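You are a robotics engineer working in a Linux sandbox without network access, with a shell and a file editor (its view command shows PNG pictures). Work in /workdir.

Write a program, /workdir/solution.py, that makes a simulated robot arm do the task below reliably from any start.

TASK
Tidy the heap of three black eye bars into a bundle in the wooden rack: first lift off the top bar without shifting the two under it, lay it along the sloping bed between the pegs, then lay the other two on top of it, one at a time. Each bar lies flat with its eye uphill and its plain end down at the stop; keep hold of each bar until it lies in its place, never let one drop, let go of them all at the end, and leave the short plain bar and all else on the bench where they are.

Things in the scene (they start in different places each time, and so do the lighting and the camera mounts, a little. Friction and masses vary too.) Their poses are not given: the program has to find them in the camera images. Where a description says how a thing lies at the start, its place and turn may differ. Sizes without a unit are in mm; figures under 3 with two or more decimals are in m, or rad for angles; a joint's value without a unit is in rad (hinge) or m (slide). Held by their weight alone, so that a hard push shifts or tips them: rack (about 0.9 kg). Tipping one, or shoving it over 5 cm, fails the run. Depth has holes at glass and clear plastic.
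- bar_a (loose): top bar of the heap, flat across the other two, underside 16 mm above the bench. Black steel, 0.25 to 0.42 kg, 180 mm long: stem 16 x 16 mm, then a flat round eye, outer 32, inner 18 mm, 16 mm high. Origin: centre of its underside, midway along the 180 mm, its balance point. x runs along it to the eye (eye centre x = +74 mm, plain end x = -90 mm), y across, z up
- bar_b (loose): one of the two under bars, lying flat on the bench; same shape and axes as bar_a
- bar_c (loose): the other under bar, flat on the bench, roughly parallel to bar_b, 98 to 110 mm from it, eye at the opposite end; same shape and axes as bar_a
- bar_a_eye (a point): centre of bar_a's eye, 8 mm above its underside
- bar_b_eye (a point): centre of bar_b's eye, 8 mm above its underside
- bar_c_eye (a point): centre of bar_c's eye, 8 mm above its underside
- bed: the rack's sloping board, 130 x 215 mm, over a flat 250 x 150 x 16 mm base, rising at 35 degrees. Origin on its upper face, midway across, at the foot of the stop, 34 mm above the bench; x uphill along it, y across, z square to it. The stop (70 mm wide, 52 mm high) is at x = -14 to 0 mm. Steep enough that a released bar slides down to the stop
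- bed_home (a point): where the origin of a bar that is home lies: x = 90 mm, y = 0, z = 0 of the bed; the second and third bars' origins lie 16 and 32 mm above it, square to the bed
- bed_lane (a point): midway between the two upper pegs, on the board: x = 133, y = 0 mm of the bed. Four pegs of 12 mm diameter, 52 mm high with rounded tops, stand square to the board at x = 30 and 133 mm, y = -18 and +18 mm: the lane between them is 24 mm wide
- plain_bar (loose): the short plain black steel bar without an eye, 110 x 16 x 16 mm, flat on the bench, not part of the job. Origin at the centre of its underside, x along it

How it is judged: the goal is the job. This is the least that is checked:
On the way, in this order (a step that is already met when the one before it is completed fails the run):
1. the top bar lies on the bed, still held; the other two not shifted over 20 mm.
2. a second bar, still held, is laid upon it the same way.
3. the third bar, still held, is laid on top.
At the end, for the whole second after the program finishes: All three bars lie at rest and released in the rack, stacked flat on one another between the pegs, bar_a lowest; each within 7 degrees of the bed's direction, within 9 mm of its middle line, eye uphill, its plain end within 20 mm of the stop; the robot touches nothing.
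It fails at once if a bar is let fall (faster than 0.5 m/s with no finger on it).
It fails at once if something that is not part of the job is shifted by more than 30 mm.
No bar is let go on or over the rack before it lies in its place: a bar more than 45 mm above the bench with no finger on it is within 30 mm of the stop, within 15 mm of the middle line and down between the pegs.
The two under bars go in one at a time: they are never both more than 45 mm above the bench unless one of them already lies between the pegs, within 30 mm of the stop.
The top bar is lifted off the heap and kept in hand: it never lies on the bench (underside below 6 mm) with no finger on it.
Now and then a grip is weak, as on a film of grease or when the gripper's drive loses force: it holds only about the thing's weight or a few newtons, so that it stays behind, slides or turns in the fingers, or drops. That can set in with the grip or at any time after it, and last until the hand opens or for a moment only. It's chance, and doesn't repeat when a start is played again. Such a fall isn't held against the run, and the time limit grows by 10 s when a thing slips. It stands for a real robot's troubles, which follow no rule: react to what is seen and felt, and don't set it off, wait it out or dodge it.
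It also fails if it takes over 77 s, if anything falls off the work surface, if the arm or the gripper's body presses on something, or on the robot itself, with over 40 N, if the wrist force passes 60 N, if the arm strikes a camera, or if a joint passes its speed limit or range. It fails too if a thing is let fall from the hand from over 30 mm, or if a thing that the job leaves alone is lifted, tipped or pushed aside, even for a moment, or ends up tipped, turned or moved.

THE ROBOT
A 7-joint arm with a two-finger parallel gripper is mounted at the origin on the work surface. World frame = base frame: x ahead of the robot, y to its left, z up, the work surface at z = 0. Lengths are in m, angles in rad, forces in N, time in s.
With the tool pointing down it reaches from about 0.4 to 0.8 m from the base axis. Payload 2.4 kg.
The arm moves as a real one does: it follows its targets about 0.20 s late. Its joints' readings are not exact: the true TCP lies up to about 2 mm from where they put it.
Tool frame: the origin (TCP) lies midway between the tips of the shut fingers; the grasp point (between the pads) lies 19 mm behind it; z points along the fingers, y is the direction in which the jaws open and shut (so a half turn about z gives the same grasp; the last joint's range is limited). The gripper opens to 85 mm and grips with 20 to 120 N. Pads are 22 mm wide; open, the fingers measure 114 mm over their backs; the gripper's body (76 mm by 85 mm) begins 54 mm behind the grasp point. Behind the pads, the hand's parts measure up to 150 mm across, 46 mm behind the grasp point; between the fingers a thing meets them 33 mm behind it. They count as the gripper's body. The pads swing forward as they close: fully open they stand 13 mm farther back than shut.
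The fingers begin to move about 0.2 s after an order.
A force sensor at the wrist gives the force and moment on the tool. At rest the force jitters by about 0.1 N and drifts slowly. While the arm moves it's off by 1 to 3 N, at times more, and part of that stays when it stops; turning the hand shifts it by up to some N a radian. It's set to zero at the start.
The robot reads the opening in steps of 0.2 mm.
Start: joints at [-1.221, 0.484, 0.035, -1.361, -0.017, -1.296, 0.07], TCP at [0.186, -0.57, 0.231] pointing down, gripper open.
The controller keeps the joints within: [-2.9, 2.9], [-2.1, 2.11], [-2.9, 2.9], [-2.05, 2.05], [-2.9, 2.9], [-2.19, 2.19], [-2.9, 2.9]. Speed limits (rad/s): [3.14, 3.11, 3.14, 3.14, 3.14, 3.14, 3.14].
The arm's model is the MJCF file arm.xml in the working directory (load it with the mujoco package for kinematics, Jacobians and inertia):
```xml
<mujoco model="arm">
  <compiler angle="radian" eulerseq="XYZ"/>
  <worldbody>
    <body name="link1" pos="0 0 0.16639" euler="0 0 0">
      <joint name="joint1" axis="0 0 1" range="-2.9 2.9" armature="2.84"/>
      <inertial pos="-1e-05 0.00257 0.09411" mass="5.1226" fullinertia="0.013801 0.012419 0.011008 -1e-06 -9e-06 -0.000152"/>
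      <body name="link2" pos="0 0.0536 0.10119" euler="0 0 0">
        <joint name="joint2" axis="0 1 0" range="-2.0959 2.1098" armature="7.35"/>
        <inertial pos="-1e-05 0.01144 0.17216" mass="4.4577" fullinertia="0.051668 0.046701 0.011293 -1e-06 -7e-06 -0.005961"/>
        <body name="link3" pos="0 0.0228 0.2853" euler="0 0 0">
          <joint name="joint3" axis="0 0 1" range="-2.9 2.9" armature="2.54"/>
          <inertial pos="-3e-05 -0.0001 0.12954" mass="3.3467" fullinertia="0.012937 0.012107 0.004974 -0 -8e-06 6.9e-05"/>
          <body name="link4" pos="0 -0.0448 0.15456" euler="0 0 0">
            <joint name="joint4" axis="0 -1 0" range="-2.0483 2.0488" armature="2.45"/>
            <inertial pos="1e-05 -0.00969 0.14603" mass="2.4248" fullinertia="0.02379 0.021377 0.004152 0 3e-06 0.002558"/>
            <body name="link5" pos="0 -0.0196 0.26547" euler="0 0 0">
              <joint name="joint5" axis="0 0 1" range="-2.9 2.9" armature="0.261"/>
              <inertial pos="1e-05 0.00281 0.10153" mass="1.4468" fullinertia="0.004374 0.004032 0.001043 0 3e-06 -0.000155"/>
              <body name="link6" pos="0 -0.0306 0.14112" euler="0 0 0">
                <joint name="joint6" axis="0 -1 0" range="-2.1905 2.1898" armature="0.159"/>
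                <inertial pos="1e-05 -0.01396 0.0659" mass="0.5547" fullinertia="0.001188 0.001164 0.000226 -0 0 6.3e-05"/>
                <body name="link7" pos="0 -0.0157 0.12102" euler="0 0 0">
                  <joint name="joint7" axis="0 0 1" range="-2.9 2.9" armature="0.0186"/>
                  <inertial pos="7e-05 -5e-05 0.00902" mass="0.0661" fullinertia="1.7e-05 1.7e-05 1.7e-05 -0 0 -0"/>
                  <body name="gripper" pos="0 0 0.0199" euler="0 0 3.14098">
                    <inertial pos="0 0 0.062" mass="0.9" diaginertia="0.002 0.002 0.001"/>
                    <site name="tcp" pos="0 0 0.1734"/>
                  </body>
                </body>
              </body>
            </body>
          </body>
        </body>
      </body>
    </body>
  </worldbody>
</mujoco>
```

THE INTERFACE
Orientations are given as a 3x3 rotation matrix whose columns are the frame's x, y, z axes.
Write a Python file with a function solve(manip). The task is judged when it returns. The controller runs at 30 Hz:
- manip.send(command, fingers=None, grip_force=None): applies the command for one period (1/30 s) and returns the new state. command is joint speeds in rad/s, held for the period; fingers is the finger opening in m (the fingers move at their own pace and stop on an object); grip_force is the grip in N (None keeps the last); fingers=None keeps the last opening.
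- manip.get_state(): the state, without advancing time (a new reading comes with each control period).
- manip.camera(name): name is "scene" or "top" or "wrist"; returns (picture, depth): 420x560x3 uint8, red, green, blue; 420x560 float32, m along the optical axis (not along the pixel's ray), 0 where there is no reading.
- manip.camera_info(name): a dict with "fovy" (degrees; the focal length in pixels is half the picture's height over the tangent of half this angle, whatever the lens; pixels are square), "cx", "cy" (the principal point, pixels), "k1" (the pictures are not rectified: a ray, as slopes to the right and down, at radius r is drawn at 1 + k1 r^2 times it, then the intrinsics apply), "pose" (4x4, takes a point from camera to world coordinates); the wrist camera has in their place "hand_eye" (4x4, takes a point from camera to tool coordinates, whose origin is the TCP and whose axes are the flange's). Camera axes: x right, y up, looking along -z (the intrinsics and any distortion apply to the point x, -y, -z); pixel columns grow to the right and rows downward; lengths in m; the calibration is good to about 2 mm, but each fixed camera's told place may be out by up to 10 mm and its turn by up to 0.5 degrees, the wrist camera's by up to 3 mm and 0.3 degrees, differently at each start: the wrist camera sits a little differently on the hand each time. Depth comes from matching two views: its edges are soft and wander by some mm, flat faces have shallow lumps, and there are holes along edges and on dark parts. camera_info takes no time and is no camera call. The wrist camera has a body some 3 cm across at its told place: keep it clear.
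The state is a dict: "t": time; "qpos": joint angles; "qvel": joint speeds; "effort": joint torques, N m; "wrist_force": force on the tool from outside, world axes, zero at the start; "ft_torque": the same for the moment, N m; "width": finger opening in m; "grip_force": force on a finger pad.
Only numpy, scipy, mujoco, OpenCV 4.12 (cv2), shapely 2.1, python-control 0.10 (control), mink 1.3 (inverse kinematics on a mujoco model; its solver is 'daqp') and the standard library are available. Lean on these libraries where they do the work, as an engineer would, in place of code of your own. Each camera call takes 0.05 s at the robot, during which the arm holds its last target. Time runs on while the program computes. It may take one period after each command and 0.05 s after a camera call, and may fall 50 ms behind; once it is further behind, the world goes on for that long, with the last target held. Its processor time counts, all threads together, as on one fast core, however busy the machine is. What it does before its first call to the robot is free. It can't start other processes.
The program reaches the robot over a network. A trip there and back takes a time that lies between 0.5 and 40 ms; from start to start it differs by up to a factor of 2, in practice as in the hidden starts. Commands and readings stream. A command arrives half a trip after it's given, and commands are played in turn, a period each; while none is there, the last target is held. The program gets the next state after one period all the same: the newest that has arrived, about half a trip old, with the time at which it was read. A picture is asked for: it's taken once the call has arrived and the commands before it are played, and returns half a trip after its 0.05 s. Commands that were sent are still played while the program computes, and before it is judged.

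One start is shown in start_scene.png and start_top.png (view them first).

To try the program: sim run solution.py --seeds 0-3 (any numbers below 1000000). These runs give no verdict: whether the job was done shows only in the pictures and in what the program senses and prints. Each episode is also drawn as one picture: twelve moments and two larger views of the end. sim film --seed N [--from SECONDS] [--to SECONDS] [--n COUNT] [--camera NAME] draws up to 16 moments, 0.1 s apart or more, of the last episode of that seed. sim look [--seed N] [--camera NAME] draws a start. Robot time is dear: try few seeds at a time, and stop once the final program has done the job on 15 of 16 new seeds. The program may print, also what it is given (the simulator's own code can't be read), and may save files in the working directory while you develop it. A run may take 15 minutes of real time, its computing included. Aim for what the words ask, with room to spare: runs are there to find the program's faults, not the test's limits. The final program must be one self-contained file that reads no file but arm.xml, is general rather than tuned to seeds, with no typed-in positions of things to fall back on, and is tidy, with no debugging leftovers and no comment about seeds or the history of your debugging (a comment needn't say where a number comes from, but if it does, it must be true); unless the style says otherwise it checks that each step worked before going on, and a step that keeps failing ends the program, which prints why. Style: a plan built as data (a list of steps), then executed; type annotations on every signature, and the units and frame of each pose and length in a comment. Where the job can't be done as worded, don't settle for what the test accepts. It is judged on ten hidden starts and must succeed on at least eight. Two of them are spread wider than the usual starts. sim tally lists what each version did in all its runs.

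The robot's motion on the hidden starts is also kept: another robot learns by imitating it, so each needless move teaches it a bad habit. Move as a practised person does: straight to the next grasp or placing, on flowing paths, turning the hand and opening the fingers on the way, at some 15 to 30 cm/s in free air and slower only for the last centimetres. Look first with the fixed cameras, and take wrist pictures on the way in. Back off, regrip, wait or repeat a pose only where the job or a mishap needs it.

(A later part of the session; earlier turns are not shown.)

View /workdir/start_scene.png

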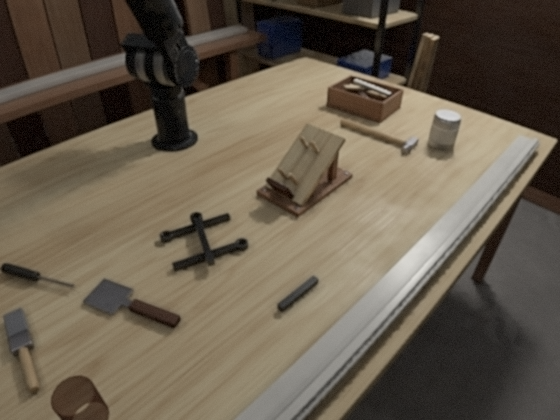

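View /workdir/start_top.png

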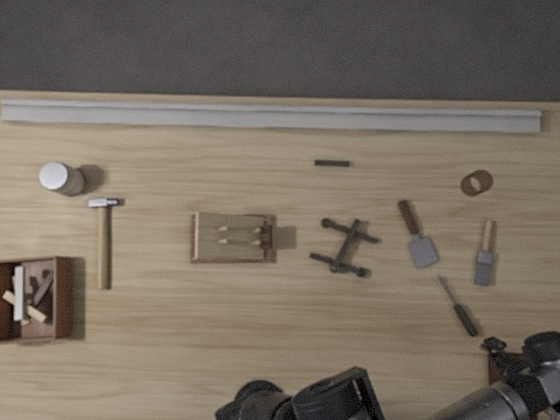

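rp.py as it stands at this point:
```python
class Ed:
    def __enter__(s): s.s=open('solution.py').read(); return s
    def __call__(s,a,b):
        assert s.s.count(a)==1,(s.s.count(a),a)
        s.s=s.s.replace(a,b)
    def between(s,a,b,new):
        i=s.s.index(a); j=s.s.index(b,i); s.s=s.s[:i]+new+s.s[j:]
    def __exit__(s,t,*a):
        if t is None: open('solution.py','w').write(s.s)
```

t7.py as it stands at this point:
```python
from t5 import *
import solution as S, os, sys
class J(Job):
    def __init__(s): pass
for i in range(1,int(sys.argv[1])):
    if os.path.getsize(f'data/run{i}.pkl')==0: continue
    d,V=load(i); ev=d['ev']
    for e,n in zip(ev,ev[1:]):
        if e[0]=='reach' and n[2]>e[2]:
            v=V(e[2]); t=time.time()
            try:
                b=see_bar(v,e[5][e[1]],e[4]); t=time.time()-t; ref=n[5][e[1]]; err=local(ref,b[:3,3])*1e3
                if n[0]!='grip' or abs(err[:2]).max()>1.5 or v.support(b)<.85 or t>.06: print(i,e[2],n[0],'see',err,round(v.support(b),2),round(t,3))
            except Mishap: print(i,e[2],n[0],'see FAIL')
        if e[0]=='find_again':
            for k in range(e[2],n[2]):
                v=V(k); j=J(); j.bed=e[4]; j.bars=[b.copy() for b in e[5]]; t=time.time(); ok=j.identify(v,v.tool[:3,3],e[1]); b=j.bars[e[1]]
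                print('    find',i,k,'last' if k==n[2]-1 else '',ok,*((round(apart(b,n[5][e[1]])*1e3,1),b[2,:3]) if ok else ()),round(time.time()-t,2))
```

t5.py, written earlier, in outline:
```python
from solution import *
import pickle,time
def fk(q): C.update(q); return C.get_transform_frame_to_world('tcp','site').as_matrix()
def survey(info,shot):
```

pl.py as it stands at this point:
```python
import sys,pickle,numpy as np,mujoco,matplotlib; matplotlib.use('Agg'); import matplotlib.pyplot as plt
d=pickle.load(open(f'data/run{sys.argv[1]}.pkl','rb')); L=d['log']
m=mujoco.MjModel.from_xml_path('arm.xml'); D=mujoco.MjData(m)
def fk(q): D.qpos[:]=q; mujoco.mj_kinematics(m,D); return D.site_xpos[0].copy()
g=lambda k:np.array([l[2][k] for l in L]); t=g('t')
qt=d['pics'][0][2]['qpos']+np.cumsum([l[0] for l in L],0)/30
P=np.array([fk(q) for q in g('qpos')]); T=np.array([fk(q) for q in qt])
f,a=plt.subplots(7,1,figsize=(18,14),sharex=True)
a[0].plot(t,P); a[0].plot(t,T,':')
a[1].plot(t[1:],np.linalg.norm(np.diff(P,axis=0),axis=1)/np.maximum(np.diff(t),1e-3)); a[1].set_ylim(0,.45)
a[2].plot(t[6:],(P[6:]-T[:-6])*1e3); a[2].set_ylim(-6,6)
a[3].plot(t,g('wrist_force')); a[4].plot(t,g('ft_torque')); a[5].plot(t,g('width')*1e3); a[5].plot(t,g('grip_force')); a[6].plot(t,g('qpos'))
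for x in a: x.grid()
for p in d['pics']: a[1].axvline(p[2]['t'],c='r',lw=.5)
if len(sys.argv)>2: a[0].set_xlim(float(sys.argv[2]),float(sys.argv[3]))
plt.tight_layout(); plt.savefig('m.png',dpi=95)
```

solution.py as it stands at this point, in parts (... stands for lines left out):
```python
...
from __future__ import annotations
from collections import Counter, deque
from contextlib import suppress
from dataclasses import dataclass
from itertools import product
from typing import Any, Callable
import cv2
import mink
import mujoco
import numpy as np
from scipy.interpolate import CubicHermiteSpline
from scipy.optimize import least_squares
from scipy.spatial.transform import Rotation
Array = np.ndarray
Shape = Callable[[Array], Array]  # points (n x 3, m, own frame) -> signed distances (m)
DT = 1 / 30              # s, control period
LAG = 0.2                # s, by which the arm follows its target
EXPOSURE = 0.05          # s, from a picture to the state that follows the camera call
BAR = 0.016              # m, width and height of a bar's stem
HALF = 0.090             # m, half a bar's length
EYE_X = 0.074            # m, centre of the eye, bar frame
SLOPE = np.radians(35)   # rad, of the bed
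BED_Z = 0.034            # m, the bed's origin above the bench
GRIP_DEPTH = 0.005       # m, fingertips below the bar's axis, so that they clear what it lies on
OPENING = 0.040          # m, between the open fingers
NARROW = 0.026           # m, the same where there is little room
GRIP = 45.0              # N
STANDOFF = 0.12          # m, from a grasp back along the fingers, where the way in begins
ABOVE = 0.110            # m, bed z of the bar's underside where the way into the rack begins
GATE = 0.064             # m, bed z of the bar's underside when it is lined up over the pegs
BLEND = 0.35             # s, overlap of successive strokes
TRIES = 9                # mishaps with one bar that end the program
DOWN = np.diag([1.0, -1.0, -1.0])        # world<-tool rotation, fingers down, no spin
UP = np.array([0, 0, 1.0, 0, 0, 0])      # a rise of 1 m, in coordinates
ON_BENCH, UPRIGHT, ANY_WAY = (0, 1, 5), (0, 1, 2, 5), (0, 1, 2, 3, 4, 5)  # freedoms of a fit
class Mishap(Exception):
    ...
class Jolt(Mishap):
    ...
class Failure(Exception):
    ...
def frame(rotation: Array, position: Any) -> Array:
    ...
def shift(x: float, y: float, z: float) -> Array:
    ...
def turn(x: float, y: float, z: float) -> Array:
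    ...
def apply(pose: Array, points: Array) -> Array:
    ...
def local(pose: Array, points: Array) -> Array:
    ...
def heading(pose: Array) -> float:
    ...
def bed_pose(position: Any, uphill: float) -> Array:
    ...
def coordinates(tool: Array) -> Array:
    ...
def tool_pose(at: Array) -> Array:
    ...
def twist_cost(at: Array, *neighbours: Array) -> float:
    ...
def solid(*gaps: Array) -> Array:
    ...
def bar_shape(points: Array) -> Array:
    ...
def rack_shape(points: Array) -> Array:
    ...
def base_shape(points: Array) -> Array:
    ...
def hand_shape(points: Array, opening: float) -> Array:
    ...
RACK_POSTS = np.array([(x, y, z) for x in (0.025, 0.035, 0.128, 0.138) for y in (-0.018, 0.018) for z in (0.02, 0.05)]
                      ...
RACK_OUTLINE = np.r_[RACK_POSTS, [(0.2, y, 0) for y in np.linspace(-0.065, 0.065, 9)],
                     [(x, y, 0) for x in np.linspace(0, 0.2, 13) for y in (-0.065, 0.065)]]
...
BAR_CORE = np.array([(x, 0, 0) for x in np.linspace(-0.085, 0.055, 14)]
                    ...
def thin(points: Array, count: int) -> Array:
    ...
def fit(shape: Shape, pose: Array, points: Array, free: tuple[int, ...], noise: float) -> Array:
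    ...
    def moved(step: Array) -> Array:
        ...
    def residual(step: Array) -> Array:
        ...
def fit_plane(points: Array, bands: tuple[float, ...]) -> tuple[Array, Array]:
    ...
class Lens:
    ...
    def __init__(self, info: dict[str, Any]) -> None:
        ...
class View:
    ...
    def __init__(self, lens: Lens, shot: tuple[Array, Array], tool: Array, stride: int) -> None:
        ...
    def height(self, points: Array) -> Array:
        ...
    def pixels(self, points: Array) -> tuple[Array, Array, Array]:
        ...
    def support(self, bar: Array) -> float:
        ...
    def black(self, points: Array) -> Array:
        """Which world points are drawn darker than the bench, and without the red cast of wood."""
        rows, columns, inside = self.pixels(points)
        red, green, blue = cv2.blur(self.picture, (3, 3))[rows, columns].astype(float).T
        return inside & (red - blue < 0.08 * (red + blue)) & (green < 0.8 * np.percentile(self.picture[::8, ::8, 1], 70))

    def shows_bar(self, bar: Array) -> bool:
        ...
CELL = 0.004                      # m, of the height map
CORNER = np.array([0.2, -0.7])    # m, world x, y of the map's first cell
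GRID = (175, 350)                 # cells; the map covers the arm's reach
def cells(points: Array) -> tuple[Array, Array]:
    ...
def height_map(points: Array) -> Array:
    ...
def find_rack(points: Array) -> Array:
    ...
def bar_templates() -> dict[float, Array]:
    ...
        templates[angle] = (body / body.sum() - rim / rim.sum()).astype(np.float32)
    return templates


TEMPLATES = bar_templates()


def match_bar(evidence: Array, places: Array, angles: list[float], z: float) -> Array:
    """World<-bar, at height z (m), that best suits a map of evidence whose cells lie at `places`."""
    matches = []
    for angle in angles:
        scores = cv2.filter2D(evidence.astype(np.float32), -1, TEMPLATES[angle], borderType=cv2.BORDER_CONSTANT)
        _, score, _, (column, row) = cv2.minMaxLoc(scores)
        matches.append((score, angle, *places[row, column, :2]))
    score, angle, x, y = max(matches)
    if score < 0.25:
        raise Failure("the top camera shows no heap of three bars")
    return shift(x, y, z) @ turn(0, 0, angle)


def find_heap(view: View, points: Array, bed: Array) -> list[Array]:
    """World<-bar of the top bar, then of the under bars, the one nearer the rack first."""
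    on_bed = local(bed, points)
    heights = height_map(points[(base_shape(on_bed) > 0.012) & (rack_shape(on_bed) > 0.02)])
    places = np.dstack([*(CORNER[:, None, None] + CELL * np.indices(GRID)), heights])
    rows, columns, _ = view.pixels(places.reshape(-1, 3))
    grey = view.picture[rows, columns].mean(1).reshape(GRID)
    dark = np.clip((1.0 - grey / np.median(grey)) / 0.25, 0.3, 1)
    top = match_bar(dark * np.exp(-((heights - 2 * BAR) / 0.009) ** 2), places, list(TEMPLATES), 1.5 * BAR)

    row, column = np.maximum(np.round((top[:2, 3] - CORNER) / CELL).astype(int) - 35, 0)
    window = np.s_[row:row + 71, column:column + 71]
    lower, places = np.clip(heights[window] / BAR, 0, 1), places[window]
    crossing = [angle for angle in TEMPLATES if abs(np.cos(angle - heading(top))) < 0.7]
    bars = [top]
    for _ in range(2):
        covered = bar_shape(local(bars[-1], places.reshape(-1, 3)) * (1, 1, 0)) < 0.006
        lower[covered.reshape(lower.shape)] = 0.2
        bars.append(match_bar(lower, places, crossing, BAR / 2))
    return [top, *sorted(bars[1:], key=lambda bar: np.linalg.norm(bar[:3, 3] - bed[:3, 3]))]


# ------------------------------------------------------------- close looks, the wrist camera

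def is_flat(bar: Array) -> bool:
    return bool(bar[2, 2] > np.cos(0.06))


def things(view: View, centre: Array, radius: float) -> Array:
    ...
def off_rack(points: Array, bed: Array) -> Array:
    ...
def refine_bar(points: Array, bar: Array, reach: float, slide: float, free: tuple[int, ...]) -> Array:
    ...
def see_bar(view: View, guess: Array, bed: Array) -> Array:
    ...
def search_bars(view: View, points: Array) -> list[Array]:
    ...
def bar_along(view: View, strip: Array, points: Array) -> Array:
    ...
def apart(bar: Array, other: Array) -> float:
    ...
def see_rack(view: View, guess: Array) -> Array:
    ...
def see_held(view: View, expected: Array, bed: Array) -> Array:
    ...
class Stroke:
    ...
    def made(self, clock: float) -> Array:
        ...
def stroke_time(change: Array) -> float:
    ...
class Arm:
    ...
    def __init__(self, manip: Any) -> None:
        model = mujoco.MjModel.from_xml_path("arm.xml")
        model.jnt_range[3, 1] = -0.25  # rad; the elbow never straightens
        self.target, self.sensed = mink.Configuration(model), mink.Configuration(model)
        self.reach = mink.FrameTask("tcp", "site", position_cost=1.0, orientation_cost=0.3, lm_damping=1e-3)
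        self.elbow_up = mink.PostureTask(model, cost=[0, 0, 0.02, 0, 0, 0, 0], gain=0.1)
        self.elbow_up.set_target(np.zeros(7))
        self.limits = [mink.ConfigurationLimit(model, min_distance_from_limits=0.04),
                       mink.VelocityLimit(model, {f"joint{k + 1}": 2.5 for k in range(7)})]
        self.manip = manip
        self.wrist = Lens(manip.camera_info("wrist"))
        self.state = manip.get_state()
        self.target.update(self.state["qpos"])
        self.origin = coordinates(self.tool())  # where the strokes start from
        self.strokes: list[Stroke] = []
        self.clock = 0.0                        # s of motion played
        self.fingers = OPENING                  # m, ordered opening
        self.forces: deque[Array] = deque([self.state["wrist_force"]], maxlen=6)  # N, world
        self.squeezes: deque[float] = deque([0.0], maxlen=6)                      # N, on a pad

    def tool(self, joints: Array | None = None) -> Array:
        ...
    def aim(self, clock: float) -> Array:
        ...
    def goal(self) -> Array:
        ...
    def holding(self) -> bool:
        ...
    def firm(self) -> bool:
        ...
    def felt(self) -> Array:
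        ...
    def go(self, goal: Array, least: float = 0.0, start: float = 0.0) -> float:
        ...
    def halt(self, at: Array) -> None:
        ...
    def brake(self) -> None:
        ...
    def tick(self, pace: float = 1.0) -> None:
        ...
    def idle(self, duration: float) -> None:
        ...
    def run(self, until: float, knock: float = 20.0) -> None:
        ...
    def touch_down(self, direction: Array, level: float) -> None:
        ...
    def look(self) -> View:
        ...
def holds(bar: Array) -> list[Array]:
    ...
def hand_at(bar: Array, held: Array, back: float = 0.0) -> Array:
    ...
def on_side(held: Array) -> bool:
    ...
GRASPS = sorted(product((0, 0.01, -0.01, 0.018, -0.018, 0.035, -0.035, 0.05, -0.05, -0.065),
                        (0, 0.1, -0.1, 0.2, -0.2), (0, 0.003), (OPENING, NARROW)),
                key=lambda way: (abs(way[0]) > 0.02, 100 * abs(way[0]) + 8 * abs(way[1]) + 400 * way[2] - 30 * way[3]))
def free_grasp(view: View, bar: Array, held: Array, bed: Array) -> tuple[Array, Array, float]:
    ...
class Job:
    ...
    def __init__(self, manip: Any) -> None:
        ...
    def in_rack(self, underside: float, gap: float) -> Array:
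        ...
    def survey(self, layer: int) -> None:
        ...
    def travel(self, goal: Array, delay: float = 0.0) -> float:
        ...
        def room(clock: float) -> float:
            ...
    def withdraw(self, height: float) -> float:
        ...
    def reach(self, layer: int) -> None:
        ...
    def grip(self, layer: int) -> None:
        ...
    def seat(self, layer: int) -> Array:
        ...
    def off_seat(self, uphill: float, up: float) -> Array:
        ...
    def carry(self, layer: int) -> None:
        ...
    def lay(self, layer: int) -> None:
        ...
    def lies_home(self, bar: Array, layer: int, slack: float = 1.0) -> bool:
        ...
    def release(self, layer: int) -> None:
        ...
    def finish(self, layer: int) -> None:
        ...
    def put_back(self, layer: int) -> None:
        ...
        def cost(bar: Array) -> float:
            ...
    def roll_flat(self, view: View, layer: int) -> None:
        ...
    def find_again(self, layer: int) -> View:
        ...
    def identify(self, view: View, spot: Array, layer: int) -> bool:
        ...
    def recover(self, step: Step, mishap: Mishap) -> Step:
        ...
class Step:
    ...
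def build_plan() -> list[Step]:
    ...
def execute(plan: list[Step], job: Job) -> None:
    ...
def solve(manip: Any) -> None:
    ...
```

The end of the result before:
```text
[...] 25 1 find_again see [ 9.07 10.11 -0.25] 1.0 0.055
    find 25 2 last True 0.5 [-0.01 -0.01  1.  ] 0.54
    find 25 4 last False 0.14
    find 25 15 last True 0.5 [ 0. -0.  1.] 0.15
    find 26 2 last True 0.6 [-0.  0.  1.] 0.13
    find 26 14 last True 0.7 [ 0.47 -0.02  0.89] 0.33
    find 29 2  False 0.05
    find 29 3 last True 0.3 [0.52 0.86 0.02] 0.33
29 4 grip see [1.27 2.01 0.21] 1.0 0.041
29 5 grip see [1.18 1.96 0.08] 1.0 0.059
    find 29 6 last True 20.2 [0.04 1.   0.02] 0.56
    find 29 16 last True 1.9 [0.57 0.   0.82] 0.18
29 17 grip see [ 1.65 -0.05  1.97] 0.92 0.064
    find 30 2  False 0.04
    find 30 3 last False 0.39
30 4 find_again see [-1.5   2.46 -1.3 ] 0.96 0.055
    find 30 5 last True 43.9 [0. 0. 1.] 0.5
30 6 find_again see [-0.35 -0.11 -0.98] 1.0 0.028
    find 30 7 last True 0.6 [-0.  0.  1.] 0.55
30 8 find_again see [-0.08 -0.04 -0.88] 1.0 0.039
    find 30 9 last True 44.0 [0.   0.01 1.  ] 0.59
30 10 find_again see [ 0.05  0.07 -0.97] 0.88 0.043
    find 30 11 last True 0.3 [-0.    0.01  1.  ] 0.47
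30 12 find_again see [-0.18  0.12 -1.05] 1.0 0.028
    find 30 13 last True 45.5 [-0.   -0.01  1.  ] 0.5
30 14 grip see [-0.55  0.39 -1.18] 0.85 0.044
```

```bash
cd /workdir; python - <<'E'
from rp import Ed
with Ed() as r:
    r("self.support(bar) > 0.65 and self.black(apply(bar, BAR_CORE)).mean() > 0.6","self.support(bar) > 0.48 and self.black(apply(bar, BAR_CORE)).mean() > 0.4")
    r("if abs(bar[2, 2]) > 0.3 or max(eye[2], bar[2, 3]) > 0.02:","if abs(bar[2, 2]) > 0.3 or max(eye[2], bar[2, 3]) > 0.02 or not view.black(eye[None])[0]:")
E
OMP_NUM_THREADS=1 python t7.py 31 | grep find\ | grep -v "True 0"; sim run dev.py --seeds 19,22,23,24 | grep -v drawn
```

```text
    find 4 13 last True 1.0 [ 0.58 -0.01  0.82] 0.16
    find 14 10 last True 2.7 [ 0.   -1.    0.01] 0.33
    find 15 3 last False 0.18
    find 15 5 last False 0.38
    find 15 7 last False 0.23
    find 15 9 last False 0.28
    find 15 11 last False 0.16
    find 15 13 last False 0.28
    find 17 3 last True 1.2 [0.29 0.02 0.96] 0.17
    find 18 2  False 0.23
    find 19 9  False 0.23
    find 22 14  True 3.4 [ 0.   -0.01  1.  ] 0.19
    find 22 15  True 1.4 [0.01 0.   1.  ] 0.32
    find 23 4 last True 21.3 [ 0.05 -1.    0.05] 0.62
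    find 23 16  False 0.13
    find 29 2  False 0.04
    find 29 6 last True 20.2 [0.04 1.   0.02] 0.5
    find 29 16 last True 1.9 [0.57 0.   0.82] 0.13
    find 30 2  False 0.04
    find 30 3 last False 0.36
    find 30 5 last True 43.9 [0. 0. 1.] 0.46
    find 30 9 last True 44.0 [0.   0.01 1.  ] 0.63
    find 30 13 last True 45.5 [-0.   -0.01  1.  ] 0.47
seed 19: ran (40.23 s, 0.15 s of it while the program computed)
  peaks (forces smoothed over 0.04 s; joint_speed as a share of its limit): {'wrist_N': 21.78, 'joint_speed': 0.44}
  printed:
    faults [('carry', 0, 40, 2, 0.018), ('carry', 1, 50, 5, 0.018), ('lay', 2, 19, 1, 0.018)]
    5.3 s, bar 1, carry: the bar slipped out.
       5.7 find_again pic 2
       on side [501.   -5.4  12.1] rolled 8.9
       regrip [-175.2  -37.4   90.9] z 8 up [0. 0. 1.] held [ 0.  0. -5.] 0.04 pic 3
    21.3 s, bar 2, carry: the bar slipped out.
       21.6 find_again pic 8
       regrip [-126.4  -24.5   55.9] z 8 up [0. 0. 1.] held [ 0.  0. -5.] 0.04 pic 9
    36.0 s, bar 3, lay: the grip gave way for a moment.
    The three bars lie stacked in the rack.
    saved 33 odd grip 
seed 22: ran (50.16 s, 0.55 s of it while the program computed)
  peaks (forces smoothed over 0.04 s; joint_speed as a share of its limit): {'wrist_N': 12.97, 'joint_speed': 0.61}
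  printed:
    faults [('carry', 0, 51, 2, 0.018), ('lay', 1, 2, 1, 0.018), ('carry', 2, 41, 5, 0.018)]
    6.6 s, bar 1, carry: the bar slipped out.
       6.9 find_again pic 2
       on side [640.8  37.   53.6] no roll 9.3417
       regrip [-64.6   4.5  71. ] z 54 up [0.5 0.9 0. ] held [ 0.  0. -5.] 0.04 pic 4
    11.9 s, bar 1, carry: the bar is held on its side.
       11.9 put_back pic 5
       15.5 find_again pic 5
       on side [ 574.4 -145.5   11.9] rolled 19.6083
       regrip [-241.6   77.3  139.4] z 8 up [0. 0. 1.] held [ 0.  0. -5.] 0.04 pic 6
    32.1 s, bar 2, lay: the grip gave way for a moment.
    39.6 s, bar 3, carry: the bar slipped out.
       39.9 find_again pic 16
       regrip [-129.5   -9.8   60.7] z 8 up [0. 0. 1.] held [ 0.  0. -5.] 0.04 pic 18
    The three bars lie stacked in the rack.
    saved 34 odd grip 
seed 23: ran (31.04 s, 0.23 s of it while the program computed)
  peaks (forces smoothed over 0.04 s; joint_speed as a share of its limit): {'wrist_N': 13.08, 'joint_speed': 0.65}
  printed:
    faults [('carry', 0, 52, 1, 0.018), ('lay', 1, 20, 2, 0.018), ('carry', 2, 42, 1, 0.018)]
    6.8 s, bar 1, carry: the grip gave way for a moment.
    16.2 s, bar 2, lay: the bar slipped out.
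       16.5 find_again pic 8
       regrip [90.1  3.2 22.3] z 106 up [ 0.6 -0.   0.8] held [ 0.  0. -5.] 0.04 pic 9
    26.6 s, bar 3, carry: the grip gave way for a moment.
    The three bars lie stacked in the rack.
    saved 32 odd grip 
seed 24: ran (27.0 s, 0.16 s of it while the program computed)
  peaks (forces smoothed over 0.04 s; joint_speed as a share of its limit): {'wrist_N': 31.58, 'joint_speed': 0.61}
  printed:
    faults [('carry', 0, 47, 1, 0.018), ('lay', 1, 29, 2, 0.018), ('carry', 2, 43, 1, 0.018)]
    6.2 s, bar 1, carry: the grip gave way for a moment.
    15.3 s, bar 2, lay: the grip gave way for a moment.
    22.5 s, bar 3, carry: the grip gave way for a moment.
    The three bars lie stacked in the rack.
    saved 31 odd grip 
4 run
```

```bash
cd /workdir; rm fault.json; python - <<'E'
from rp import Ed
with Ed() as r:
    r.between("def match_bar","    matches = []",'''def match_bar(evidence: Array, places: Array, allowed: Array, angles: list[float], z: float) -> Array:
    """World<-bar, at height z (m), that best suits a map of evidence whose cells lie at `places`
    (m, world); its middle is on an allowed cell and its heading is one of `angles` (rad)."""
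''')
    r("cv2.minMaxLoc(scores)","cv2.minMaxLoc(scores, allowed.astype(np.uint8))")
    r("""    top = match_bar(dark * np.exp(-((heights - 2 * BAR) / 0.009) ** 2), places, list(TEMPLATES), 1.5 * BAR)
""","""    upper = dark * np.exp(-((heights - 2 * BAR) / 0.009) ** 2)
    top = match_bar(upper, places, np.linalg.norm(places[..., :2], axis=2) < 0.85, list(TEMPLATES), 1.5 * BAR)
""")
    r("""    bars = [top]
""","""    beneath = (np.abs(local(top, places)[..., :2]) < (0.085, 0.06)).all(2)
    bars = [top]
""")
    r("match_bar(lower, places, crossing","match_bar(lower, places, beneath, crossing")
    r("orientation_cost=0.3, lm_damping=1e-3","orientation_cost=0.1, lm_damping=1e-3")
    r("cost=[0, 0, 0.02, 0","cost=[0, 0, 0.007, 0")
E
cat > t8.py <<'E'
from t5 import *
import solution as S, os, glob
mb=S.match_bar; out=[]
def m(ev,pl,al,an,z):
    b=mb(ev,pl,al,an,z); sc=np.max([cv2.filter2D(ev.astype(np.float32),-1,TEMPLATES[a],borderType=cv2.BORDER_CONSTANT) for a in an],0)*al
    far=np.linalg.norm(pl[...,:2]-b[:2,3],axis=2)>(.15 if z>.01 else .04); out.append((sc.max(),sc[far].max())); return b
S.match_bar=m; seen=set()
for f in sorted(glob.glob('data/*.pkl')):
    if not os.path.getsize(f): continue
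    d=pickle.load(open(f,'rb')); info,shot=(d['top'][0],d['top'][1][0]) if 'top' in d else (d['info']['top'],d['pics'][0][1])
    if info['fovy'] in seen: continue
    seen.add(info['fovy']); out.clear(); bed,b=survey(info,shot)
    print(f,np.array(out).ravel(),'sep %.3f dot %.2f'%(np.linalg.norm((b[1]-b[2])[:3,3]),b[1][:3,0]@b[2][:3,0]),local(b[0],np.array([b[1][:3,3],b[2][:3,3]]))[:,:2].ravel()*1e3,'r %.2f'%min(np.linalg.norm(x[:2,3]) for x in b))
class M:
    def get_state(s): return dict(qpos=np.array([-1.221, 0.484, 0.035, -1.361, -0.017, -1.296, 0.07]),wrist_force=np.zeros(3),grip_force=0)
    def send(s,*a,**k): return s.get_state()
    def camera_info(s,n): return info
def go(gs):
    a=Arm(M()); r=[]
    for g in gs:
        a.run(a.go(coordinates(g))+.1); T=a.target.get_transform_frame_to_world('tcp','site').as_matrix(); r+=[np.linalg.norm((T-g)[:3,3])*1e3,np.degrees(Rotation.from_matrix(T[:3,:3].T@g[:3,:3]).magnitude())]
    return np.array(r),a.target.q
for x in (.36,.38,.40,.42,.78,.82): print(x,*go([frame(DOWN,(x,-.1,z)) for z in (.12,.003)]))
for x,y,yaw in [(.43,0,65),(.41,.1,60),(.76,.2,115),(.76,0,115)]:
    print(x,y,yaw,*go([frame(DOWN,(.55,-.15,.1))]+[bed_pose((x,y,.034),np.radians(yaw))@shift(.09,0,h)@frame(DOWN,(0,0,0)) for h in (.11,0)]))
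E
python t8.py
```

```text
data/cap0.pkl [0.55 0.38 0.5  0.49 0.49 0.36] sep 0.105 dot -0.99 [ 59.63  23.58 -44.22   6.66] r 0.55
0.36 [0.05 0.08 0.07 0.11] [ 0.48  0.82 -0.89 -2.01  0.93 -0.79 -0.98]
0.38 [0.03 0.05 0.04 0.06] [ 0.33  0.67 -0.64 -2.01  0.64 -0.67 -0.73]
0.4 [0.01 0.02 0.02 0.04] [ 0.18  0.59 -0.43 -2.01  0.41 -0.62 -0.52]
0.42 [0.   0.   0.01 0.02] [ 0.03  0.55 -0.22 -2.01  0.2  -0.61 -0.33]
0.78 [0. 0. 0. 0.] [-0.08  1.15  0.   -0.75 -0.   -1.24 -0.08]
0.82 [0.07 0.13 0.   0.  ] [-0.09  1.29  0.05 -0.44 -0.05 -1.4  -0.07]
0.43 0 65 [0.   0.   0.01 0.01 0.02 0.03] [ 0.02  0.44 -0.27 -2.01  1.02 -0.87 -2.11]
0.41 0.1 60 [0.   0.   0.12 0.21 0.13 0.22] [ 0.77  0.7  -0.94 -2.01  1.49 -1.03 -2.1 ]
0.76 0.2 115 [0.   0.   0.21 0.35 0.02 0.  ] [ 0.12  1.18  0.16 -0.54  0.44 -1.59 -1.84]
0.76 0 115 [0.   0.   0.75 1.44 0.08 0.01] [-0.18  1.15  0.31 -0.59  0.26 -1.69 -2.02]
```

```bash
cd /workdir; sed -i "s/if info\['fovy'\] in seen/if info['pose'][0,3] in seen/; s/seen.add(info\['fovy'\])/seen.add(info['pose'][0,3])/; /^class M/,\$d" t8.py; python t8.py
```

```text
data/cap0.pkl [0.55 0.38 0.5  0.49 0.49 0.36] sep 0.105 dot -0.99 [ 59.63  23.58 -44.22   6.66] r 0.55
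data/cap1.pkl [0.59 0.19 0.53 0.52 0.52 0.39] sep 0.100 dot -1.00 [ 45.29 -17.8  -50.86  10.81] r 0.44
data/cap10.pkl [0.63 0.21 0.53 0.49 0.49 0.37] sep 0.112 dot -0.99 [-56.  16.  52. -12.] r 0.46
data/cap11.pkl [0.59 0.42 0.49 0.47 0.47 0.33] sep 0.105 dot -0.99 [-47.57  13.61  55.03  -8.68] r 0.51
data/cap2.pkl [0.63 0.29 0.52 0.51 0.51 0.37] sep 0.108 dot -1.00 [ 54.3  -11.8  -53.16  -4.66] r 0.59
data/cap3.pkl [0.63 0.46 0.53 0.51 0.51 0.34] sep 0.097 dot -1.00 [-56.87  -6.76  40.51  -4.75] r 0.53
data/cap4.pkl [0.59 0.27 0.5  0.48 0.48 0.4 ] sep 0.108 dot -1.00 [-53.81   0.01  54.11  -5.66] r 0.49
data/cap5.pkl [0.6  0.29 0.56 0.5  0.5  0.31] sep 0.099 dot -0.99 [ 41.03 -32.93 -54.11  -5.71] r 0.54
data/cap6.pkl [0.63 0.34 0.45 0.45 0.45 0.33] sep 0.112 dot -0.99 [ 55.69  -5.85 -55.69   5.85] r 0.53
data/cap7.pkl [0.6  0.49 0.55 0.5  0.5  0.37] sep 0.103 dot -0.99 [ 49.45 -16.07 -53.07  -7.99] r 0.54
data/cap8.pkl [0.58 0.29 0.52 0.48 0.48 0.42] sep 0.101 dot -1.00 [ 48.61  -2.15 -51.94 -13.5 ] r 0.56
data/cap9.pkl [0.55 0.3  0.52 0.4  0.4  0.3 ] sep 0.105 dot -0.99 [-60.06 -11.01  44.3  -19.32] r 0.56
data/run13.pkl [0.57 0.34 0.52 0.47 0.47 0.36] sep 0.112 dot -0.99 [ 54.78 -11.64 -54.78  11.64] r 0.46
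data/run14.pkl [0.56 0.29 0.52 0.48 0.48 0.35] sep 0.107 dot -1.00 [ 56.44   3.82 -50.28   5.67] r 0.46
data/run15.pkl [0.53 0.33 0.53 0.49 0.49 0.29] sep 0.111 dot -1.00 [ 60.65 -22.31 -50.25 -13.96] r 0.46
data/run16.pkl [0.56 0.34 0.49 0.45 0.45 0.29] sep 0.109 dot -1.00 [ 60. -28. -48. -16.] r 0.55
data/run22.pkl [0.58 0.23 0.54 0.52 0.52 0.38] sep 0.099 dot -1.00 [ 48.24 -15.27 -49.98 -27.96] r 0.46
data/run24.pkl [0.55 0.29 0.53 0.46 0.46 0.3 ] sep 0.106 dot -0.99 [-49.96   4.03  52.81 -20.27] r 0.55
data/run25.pkl [0.56 0.28 0.51 0.46 0.46 0.33] sep 0.103 dot -1.00 [ 56.11   1.88 -43.13  27.64] r 0.56
data/run26.pkl [0.65 0.26 0.49 0.49 0.49 0.31] sep 0.101 dot -1.00 [ 54.21 -24.45 -42.99   2.86] r 0.52
data/run29.pkl [0.57 0.34 0.51 0.49 0.49 0.31] sep 0.100 dot -0.99 [ 41.33  21.99 -56.79   2.69] r 0.61
data/run30.pkl [0.61 0.36 0.52 0.51 0.51 0.35] sep 0.104 dot -0.99 [ 57.57  -3.71 -46.64   0.78] r 0.55
data/run31.pkl [0.51 0.25 0.49 0.48 0.48 0.31] sep 0.108 dot -1.00 [-46.67  25.88  59.17   5.93] r 0.55
data/run32.pkl [0.62 0.27 0.54 0.5  0.5  0.37] sep 0.106 dot -1.00 [-47.53 -18.25  58.07 -17.1 ] r 0.57
data/run33.pkl [0.58 0.28 0.51 0.48 0.48 0.4 ] sep 0.112 dot -1.00 [-56.97   5.89  54.4   -0.85] r 0.47
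```

```bash
cd /workdir; python - <<'E'
from rp import Ed
with Ed() as r:
    r.between("def match_bar","# ------------------------------------------------------------- close",'''def match_bar(evidence: Array, places: Array, allowed: Array, angles: list[float], z: float) -> tuple[float, Array]:
    """Score and world<-bar, at height z (m), of the best match to a map of evidence whose cells lie at
    `places` (m, world); its middle is on an allowed cell and its heading is one of `angles` (rad)."""
    matches = []
    for angle in angles:
        scores = cv2.filter2D(evidence.astype(np.float32), -1, TEMPLATES[angle], borderType=cv2.BORDER_CONSTANT)
        _, score, _, (column, row) = cv2.minMaxLoc(scores, allowed.astype(np.uint8))
        matches.append((score, angle, *places[row, column, :2]))
    score, angle, x, y = max(matches)
    return score, shift(x, y, z) @ turn(0, 0, angle)


def under_bars(top: Array, places: Array) -> list[Array]:
    """World<-bar of the bars, two at most, that cross under a world<-bar in the map of places (m, world)."""
    row, column = np.maximum(np.round((top[:2, 3] - CORNER) / CELL).astype(int) - 45, 0)
    places = places[row:row + 91, column:column + 91]
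    lower = np.clip(places[..., 2] / BAR, 0, 1)
    beneath = (np.abs(local(top, places)[..., :2]) < (0.085, 0.06)).all(2)
    crossing = [angle for angle in TEMPLATES if abs(np.cos(angle - heading(top))) < 0.7]
    bars = [top]
    for _ in range(2):
        covered = bar_shape(local(bars[-1], places.reshape(-1, 3)) * (1, 1, 0)) < 0.006
        lower[covered.reshape(lower.shape)] = 0.2
        score, bar = match_bar(lower, places, beneath, crossing, BAR / 2)
        if score > 0.28:
            bars.append(bar)
    return bars[1:]


def find_heap(view: View, points: Array, bed: Array) -> list[Array]:
    """World<-bar of the top bar, then of the under bars, the one nearer the rack first."""
    on_bed = local(bed, points)
    heights = height_map(points[(base_shape(on_bed) > 0.012) & (rack_shape(on_bed) > 0.02)])
    places = np.dstack([*(CORNER[:, None, None] + CELL * np.indices(GRID)), heights])
    black = cv2.dilate(view.black(places.reshape(-1, 3)).reshape(GRID).astype(np.uint8), None)
    upper = (0.4 + 0.6 * black) * np.exp(-((heights - 2 * BAR) / 0.009) ** 2)
    untried = np.linalg.norm(places[..., :2], axis=2) < 0.85
    for _ in range(4):
        top = match_bar(upper, places, untried, list(TEMPLATES), 1.5 * BAR)[1]
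        if len(under := under_bars(top, places)) == 2:
            return [top, *sorted(under, key=lambda bar: np.linalg.norm(bar[:3, 3] - bed[:3, 3]))]
        untried &= np.linalg.norm(places - top[:3, 3], axis=2) > 0.08
    raise Failure("the top camera shows no heap of three bars")


''')
E
sed -i 's/b=mb(ev,pl,al,an,z);/s_,b=mb(ev,pl,al,an,z);/; s/out.append((sc.max(),sc\[far\].max())); return b/out.append((sc.max(),sc[far].max())); return s_,b/' t8.py; python t8.py; sim run dev.py --seeds 100-107 | grep -v drawn
```

```text
data/cap0.pkl [0.52 0.25 0.5  0.49 0.49 0.36] sep 0.105 dot -0.99 [ 59.63  23.58 -44.22   6.66] r 0.55
data/cap1.pkl [0.57 0.12 0.53 0.52 0.52 0.39] sep 0.100 dot -1.00 [ 45.29 -17.8  -50.86  10.81] r 0.44
data/cap10.pkl [0.6  0.17 0.54 0.5  0.5  0.38] sep 0.112 dot -0.99 [-57.37  10.06  52.97  -6.5 ] r 0.46
data/cap11.pkl [0.57 0.25 0.49 0.47 0.47 0.33] sep 0.105 dot -0.99 [-47.57  13.61  55.03  -8.68] r 0.51
data/cap2.pkl [0.61 0.19 0.52 0.51 0.51 0.37] sep 0.108 dot -1.00 [ 54.3  -11.8  -53.16  -4.66] r 0.59
data/cap3.pkl [0.62 0.2  0.53 0.51 0.51 0.34] sep 0.097 dot -1.00 [-56.87  -6.76  40.51  -4.75] r 0.53
data/cap4.pkl [0.55 0.22 0.5  0.48 0.48 0.4 ] sep 0.108 dot -1.00 [-53.81   0.01  54.11  -5.66] r 0.49
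data/cap5.pkl [0.44 0.26 0.56 0.5  0.5  0.31] sep 0.099 dot -0.99 [ 41.03 -32.93 -54.11  -5.71] r 0.54
data/cap6.pkl [0.61 0.24 0.45 0.45 0.45 0.33] sep 0.112 dot -0.99 [ 55.69  -5.85 -55.69   5.85] r 0.53
data/cap7.pkl [0.58 0.26 0.55 0.5  0.5  0.37] sep 0.103 dot -0.99 [ 49.45 -16.07 -53.07  -7.99] r 0.54
data/cap8.pkl [0.56 0.25 0.52 0.48 0.48 0.42] sep 0.101 dot -1.00 [ 48.61  -2.15 -51.94 -13.5 ] r 0.56
data/cap9.pkl [0.49 0.19 0.52 0.4  0.4  0.3 ] sep 0.105 dot -0.99 [-60.06 -11.01  44.3  -19.32] r 0.56
data/run13.pkl [0.49 0.22 0.52 0.47 0.47 0.36] sep 0.112 dot -0.99 [ 54.78 -11.64 -54.78  11.64] r 0.46
data/run14.pkl [0.54 0.26 0.52 0.48 0.48 0.35] sep 0.107 dot -1.00 [ 56.44   3.82 -50.28   5.67] r 0.46
data/run15.pkl [0.48 0.23 0.53 0.5  0.5  0.3 ] sep 0.111 dot -1.00 [ 55.   -22.61 -55.9  -14.26] r 0.46
data/run16.pkl [0.53 0.21 0.49 0.45 0.45 0.29] sep 0.109 dot -1.00 [ 60. -28. -48. -16.] r 0.55
data/run22.pkl [0.52 0.17 0.54 0.52 0.52 0.38] sep 0.099 dot -1.00 [ 48.24 -15.27 -49.98 -27.96] r 0.46
data/run24.pkl [0.52 0.13 0.53 0.46 0.46 0.3 ] sep 0.106 dot -0.99 [-49.96   4.03  52.81 -20.27] r 0.55
data/run25.pkl [0.46 0.16 0.51 0.46 0.46 0.33] sep 0.103 dot -1.00 [ 56.11   1.88 -43.13  27.64] r 0.56
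data/run26.pkl [0.35 0.26 0.49 0.49 0.49 0.31] sep 0.101 dot -1.00 [ 54.21 -24.45 -42.99   2.86] r 0.52
data/run29.pkl [0.56 0.19 0.51 0.49 0.49 0.31] sep 0.100 dot -0.99 [ 41.33  21.99 -56.79   2.69] r 0.61
data/run30.pkl [0.59 0.25 0.52 0.5  0.5  0.34] sep 0.104 dot -0.99 [ 61.03  -1.71 -43.18   2.78] r 0.55
data/run31.pkl [0.31 0.17 0.49 0.48 0.48 0.31] sep 0.108 dot -1.00 [-46.67  25.88  59.17   5.93] r 0.55
data/run32.pkl [0.6  0.14 0.57 0.5  0.5  0.36] sep 0.106 dot -1.00 [-56.47 -18.65  49.13 -17.5 ] r 0.57
data/run33.pkl [0.55 0.15 0.51 0.48 0.48 0.4 ] sep 0.112 dot -1.00 [-56.97   5.89  54.4   -0.85] r 0.47
seed 100: ran (27.07 s, 0.18 s of it while the program computed)
  peaks (forces smoothed over 0.04 s; joint_speed as a share of its limit): {'wrist_N': 13.85, 'joint_speed': 0.65}
  printed:
    The three bars lie stacked in the rack.
    saved 38 odd grip 
seed 101: ran (24.47 s, 0.17 s of it while the program computed)
  peaks (forces smoothed over 0.04 s; joint_speed as a share of its limit): {'wrist_N': 11.43, 'joint_speed': 0.64}
  printed:
    The three bars lie stacked in the rack.
    saved 35 odd grip 
seed 102: ran (28.89 s, 0.27 s of it while the program computed)
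  peaks (forces smoothed over 0.04 s; joint_speed as a share of its limit): {'wrist_N': 11.66, 'joint_speed': 0.45}
  printed:
    The three bars lie stacked in the rack.
    saved 36 odd grip 
seed 103: ran (26.92 s, 0.28 s of it while the program computed)
  peaks (forces smoothed over 0.04 s; joint_speed as a share of its limit): {'wrist_N': 13.83, 'joint_speed': 0.56}
  printed:
    13.2 s, bar 2, carry: the grip gave way for a moment.
    The three bars lie stacked in the rack.
    saved 37 odd grip [(12.98, 14.5, 41.3)]
seed 104: ran (26.11 s, 0.15 s of it while the program computed)
  peaks (forces smoothed over 0.04 s; joint_speed as a share of its limit): {'wrist_N': 10.94, 'joint_speed': 0.55}
  printed:
    The three bars lie stacked in the rack.
    saved 39 odd grip 
seed 105: ran (27.66 s, 0.18 s of it while the program computed)
  peaks (forces smoothed over 0.04 s; joint_speed as a share of its limit): {'wrist_N': 12.09, 'joint_speed': 0.46}
  printed:
    5.1 s, bar 1, carry: the grip gave way for a moment.
    The three bars lie stacked in the rack.
    saved 40 odd grip [(4.92, 14.5, 38.5)]
seed 106: ran (27.66 s, 0.12 s of it while the program computed)
  peaks (forces smoothed over 0.04 s; joint_speed as a share of its limit): {'wrist_N': 13.74, 'joint_speed': 0.61}
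  printed:
    19.0 s, bar 3, carry: the bar slipped out.
       regrip [-283.    44.5  166.2] z 8 up [0. 0. 1.] held [ 0.  0. -5.] 0.04 pic 10
    The three bars lie stacked in the rack.
    saved 41 odd grip [(18.76, 15.5, 21.5), (18.79, 15.5, 13.1), (18.82, 15.7, 9.0), (18.86, 15.7, 7.0), (18.96, 4.8, 0.0)]
seed 107: ran (27.62 s, 0.21 s of it while the program computed)
  peaks (forces smoothed over 0.04 s; joint_speed as a share of its limit): {'wrist_N': 17.24, 'joint_speed': 0.63}
  printed:
    19.1 s, bar 3, carry: the bar slipped out.
       regrip [-174.   207.4   93. ] z 8 up [0. 0. 1.] held [ 0.  0. -5.] 0.04 pic 10
    The three bars lie stacked in the rack.
    saved 42 odd grip [(18.95, 9.0, 0.0), (18.98, 3.6, 0.0), (19.02, 0.5, 0.0), (19.05, 0.0, 0.0), (19.15, 0.0, 0.0)]
8 run
```

```bash
cd /workdir; for c in 0.10 0.12; do sed "s/red - blue < 0.08/red - blue < $c/" solution.py > /tmp/solution.py; cp t5.py t8.py /tmp/; (cd /workdir; python /tmp/t8.py | tr -d '[' | awk '{printf "%s/%s ",$2,$3}'; echo); done; python - <<'E'
from t5 import *
for i in list(range(31,43)):
    d,V=load(i); v=V(1); b=d['ev'][1][5][0]; r,c,_=v.pixels(apply(b,BAR_CORE)); col=np.median(v.picture[r,c],0); print(i,col,round((col[0]-col[2])/(col[0]+col[2]),3),v.black(apply(b,BAR_CORE)).mean().round(2),end='; ')
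E
python pl.py 41; ls -t pics | head -8
```

View /workdir/m.png

```text
0.53/0.25 0.58/0.18 0.62/0.22 0.58/0.25 0.61/0.19 0.63/0.2 0.57/0.22 0.59/0.26 0.61/0.24 0.59/0.27 0.57/0.25 0.52/0.2 0.56/0.22 0.55/0.26 0.53/0.23 0.54/0.21 0.58/0.18 0.54/0.13 0.53/0.16 0.54/0.27 0.56/0.19 0.6/0.25 0.35/0.17 0.61/0.23 0.56/0.15 0.55/0.17 0.51/0.23 0.55/0.16 0.55/0.26 0.61/0.18 0.53/0.17 0.66/0.18 0.66/0.22 
0.55/0.25 0.59/0.19 0.62/0.23 0.59/0.25 0.63/0.19 0.64/0.22 0.57/0.22 0.6/0.26 0.61/0.24 0.59/0.28 0.57/0.25 0.55/0.21 0.56/0.22 0.56/0.26 0.53/0.23 0.56/0.21 0.59/0.18 0.54/0.13 0.55/0.17 0.63/0.27 0.56/0.19 0.61/0.25 0.48/0.17 0.61/0.28 0.57/0.16 0.56/0.21 0.56/0.23 0.56/0.18 0.57/0.26 0.61/0.19 0.54/0.24 0.68/0.18 0.67/0.22 
31 [79.  79.  81.5] -0.016 1.0; 32 [72.5 72.  75. ] -0.017 0.85; 33 [81.  81.5 81. ] 0.0 1.0; 34 [94.5 96.  99. ] -0.023 1.0; 35 [68.5 69.5 69.5] -0.007 0.88; 36 [91.5 92.5 92.5] -0.005 1.0; 37 [84.  82.  80.5] 0.021 0.92; 38 [83.5 83.5 80.5] 0.018 1.0; 39 [97. 96. 98.] -0.005 0.85; 40 [104.  106.  107.5] -0.017 0.92; 41 [75.  71.  68.5] 0.045 0.73; 42 [85.5 86.5 89.5] -0.023 1.0; film_55_107.png
film_55_106.png
film_55_105.png
film_55_104.png
film_55_103.png
film_55_102.png
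film_55_101.png
film_55_100.png
```

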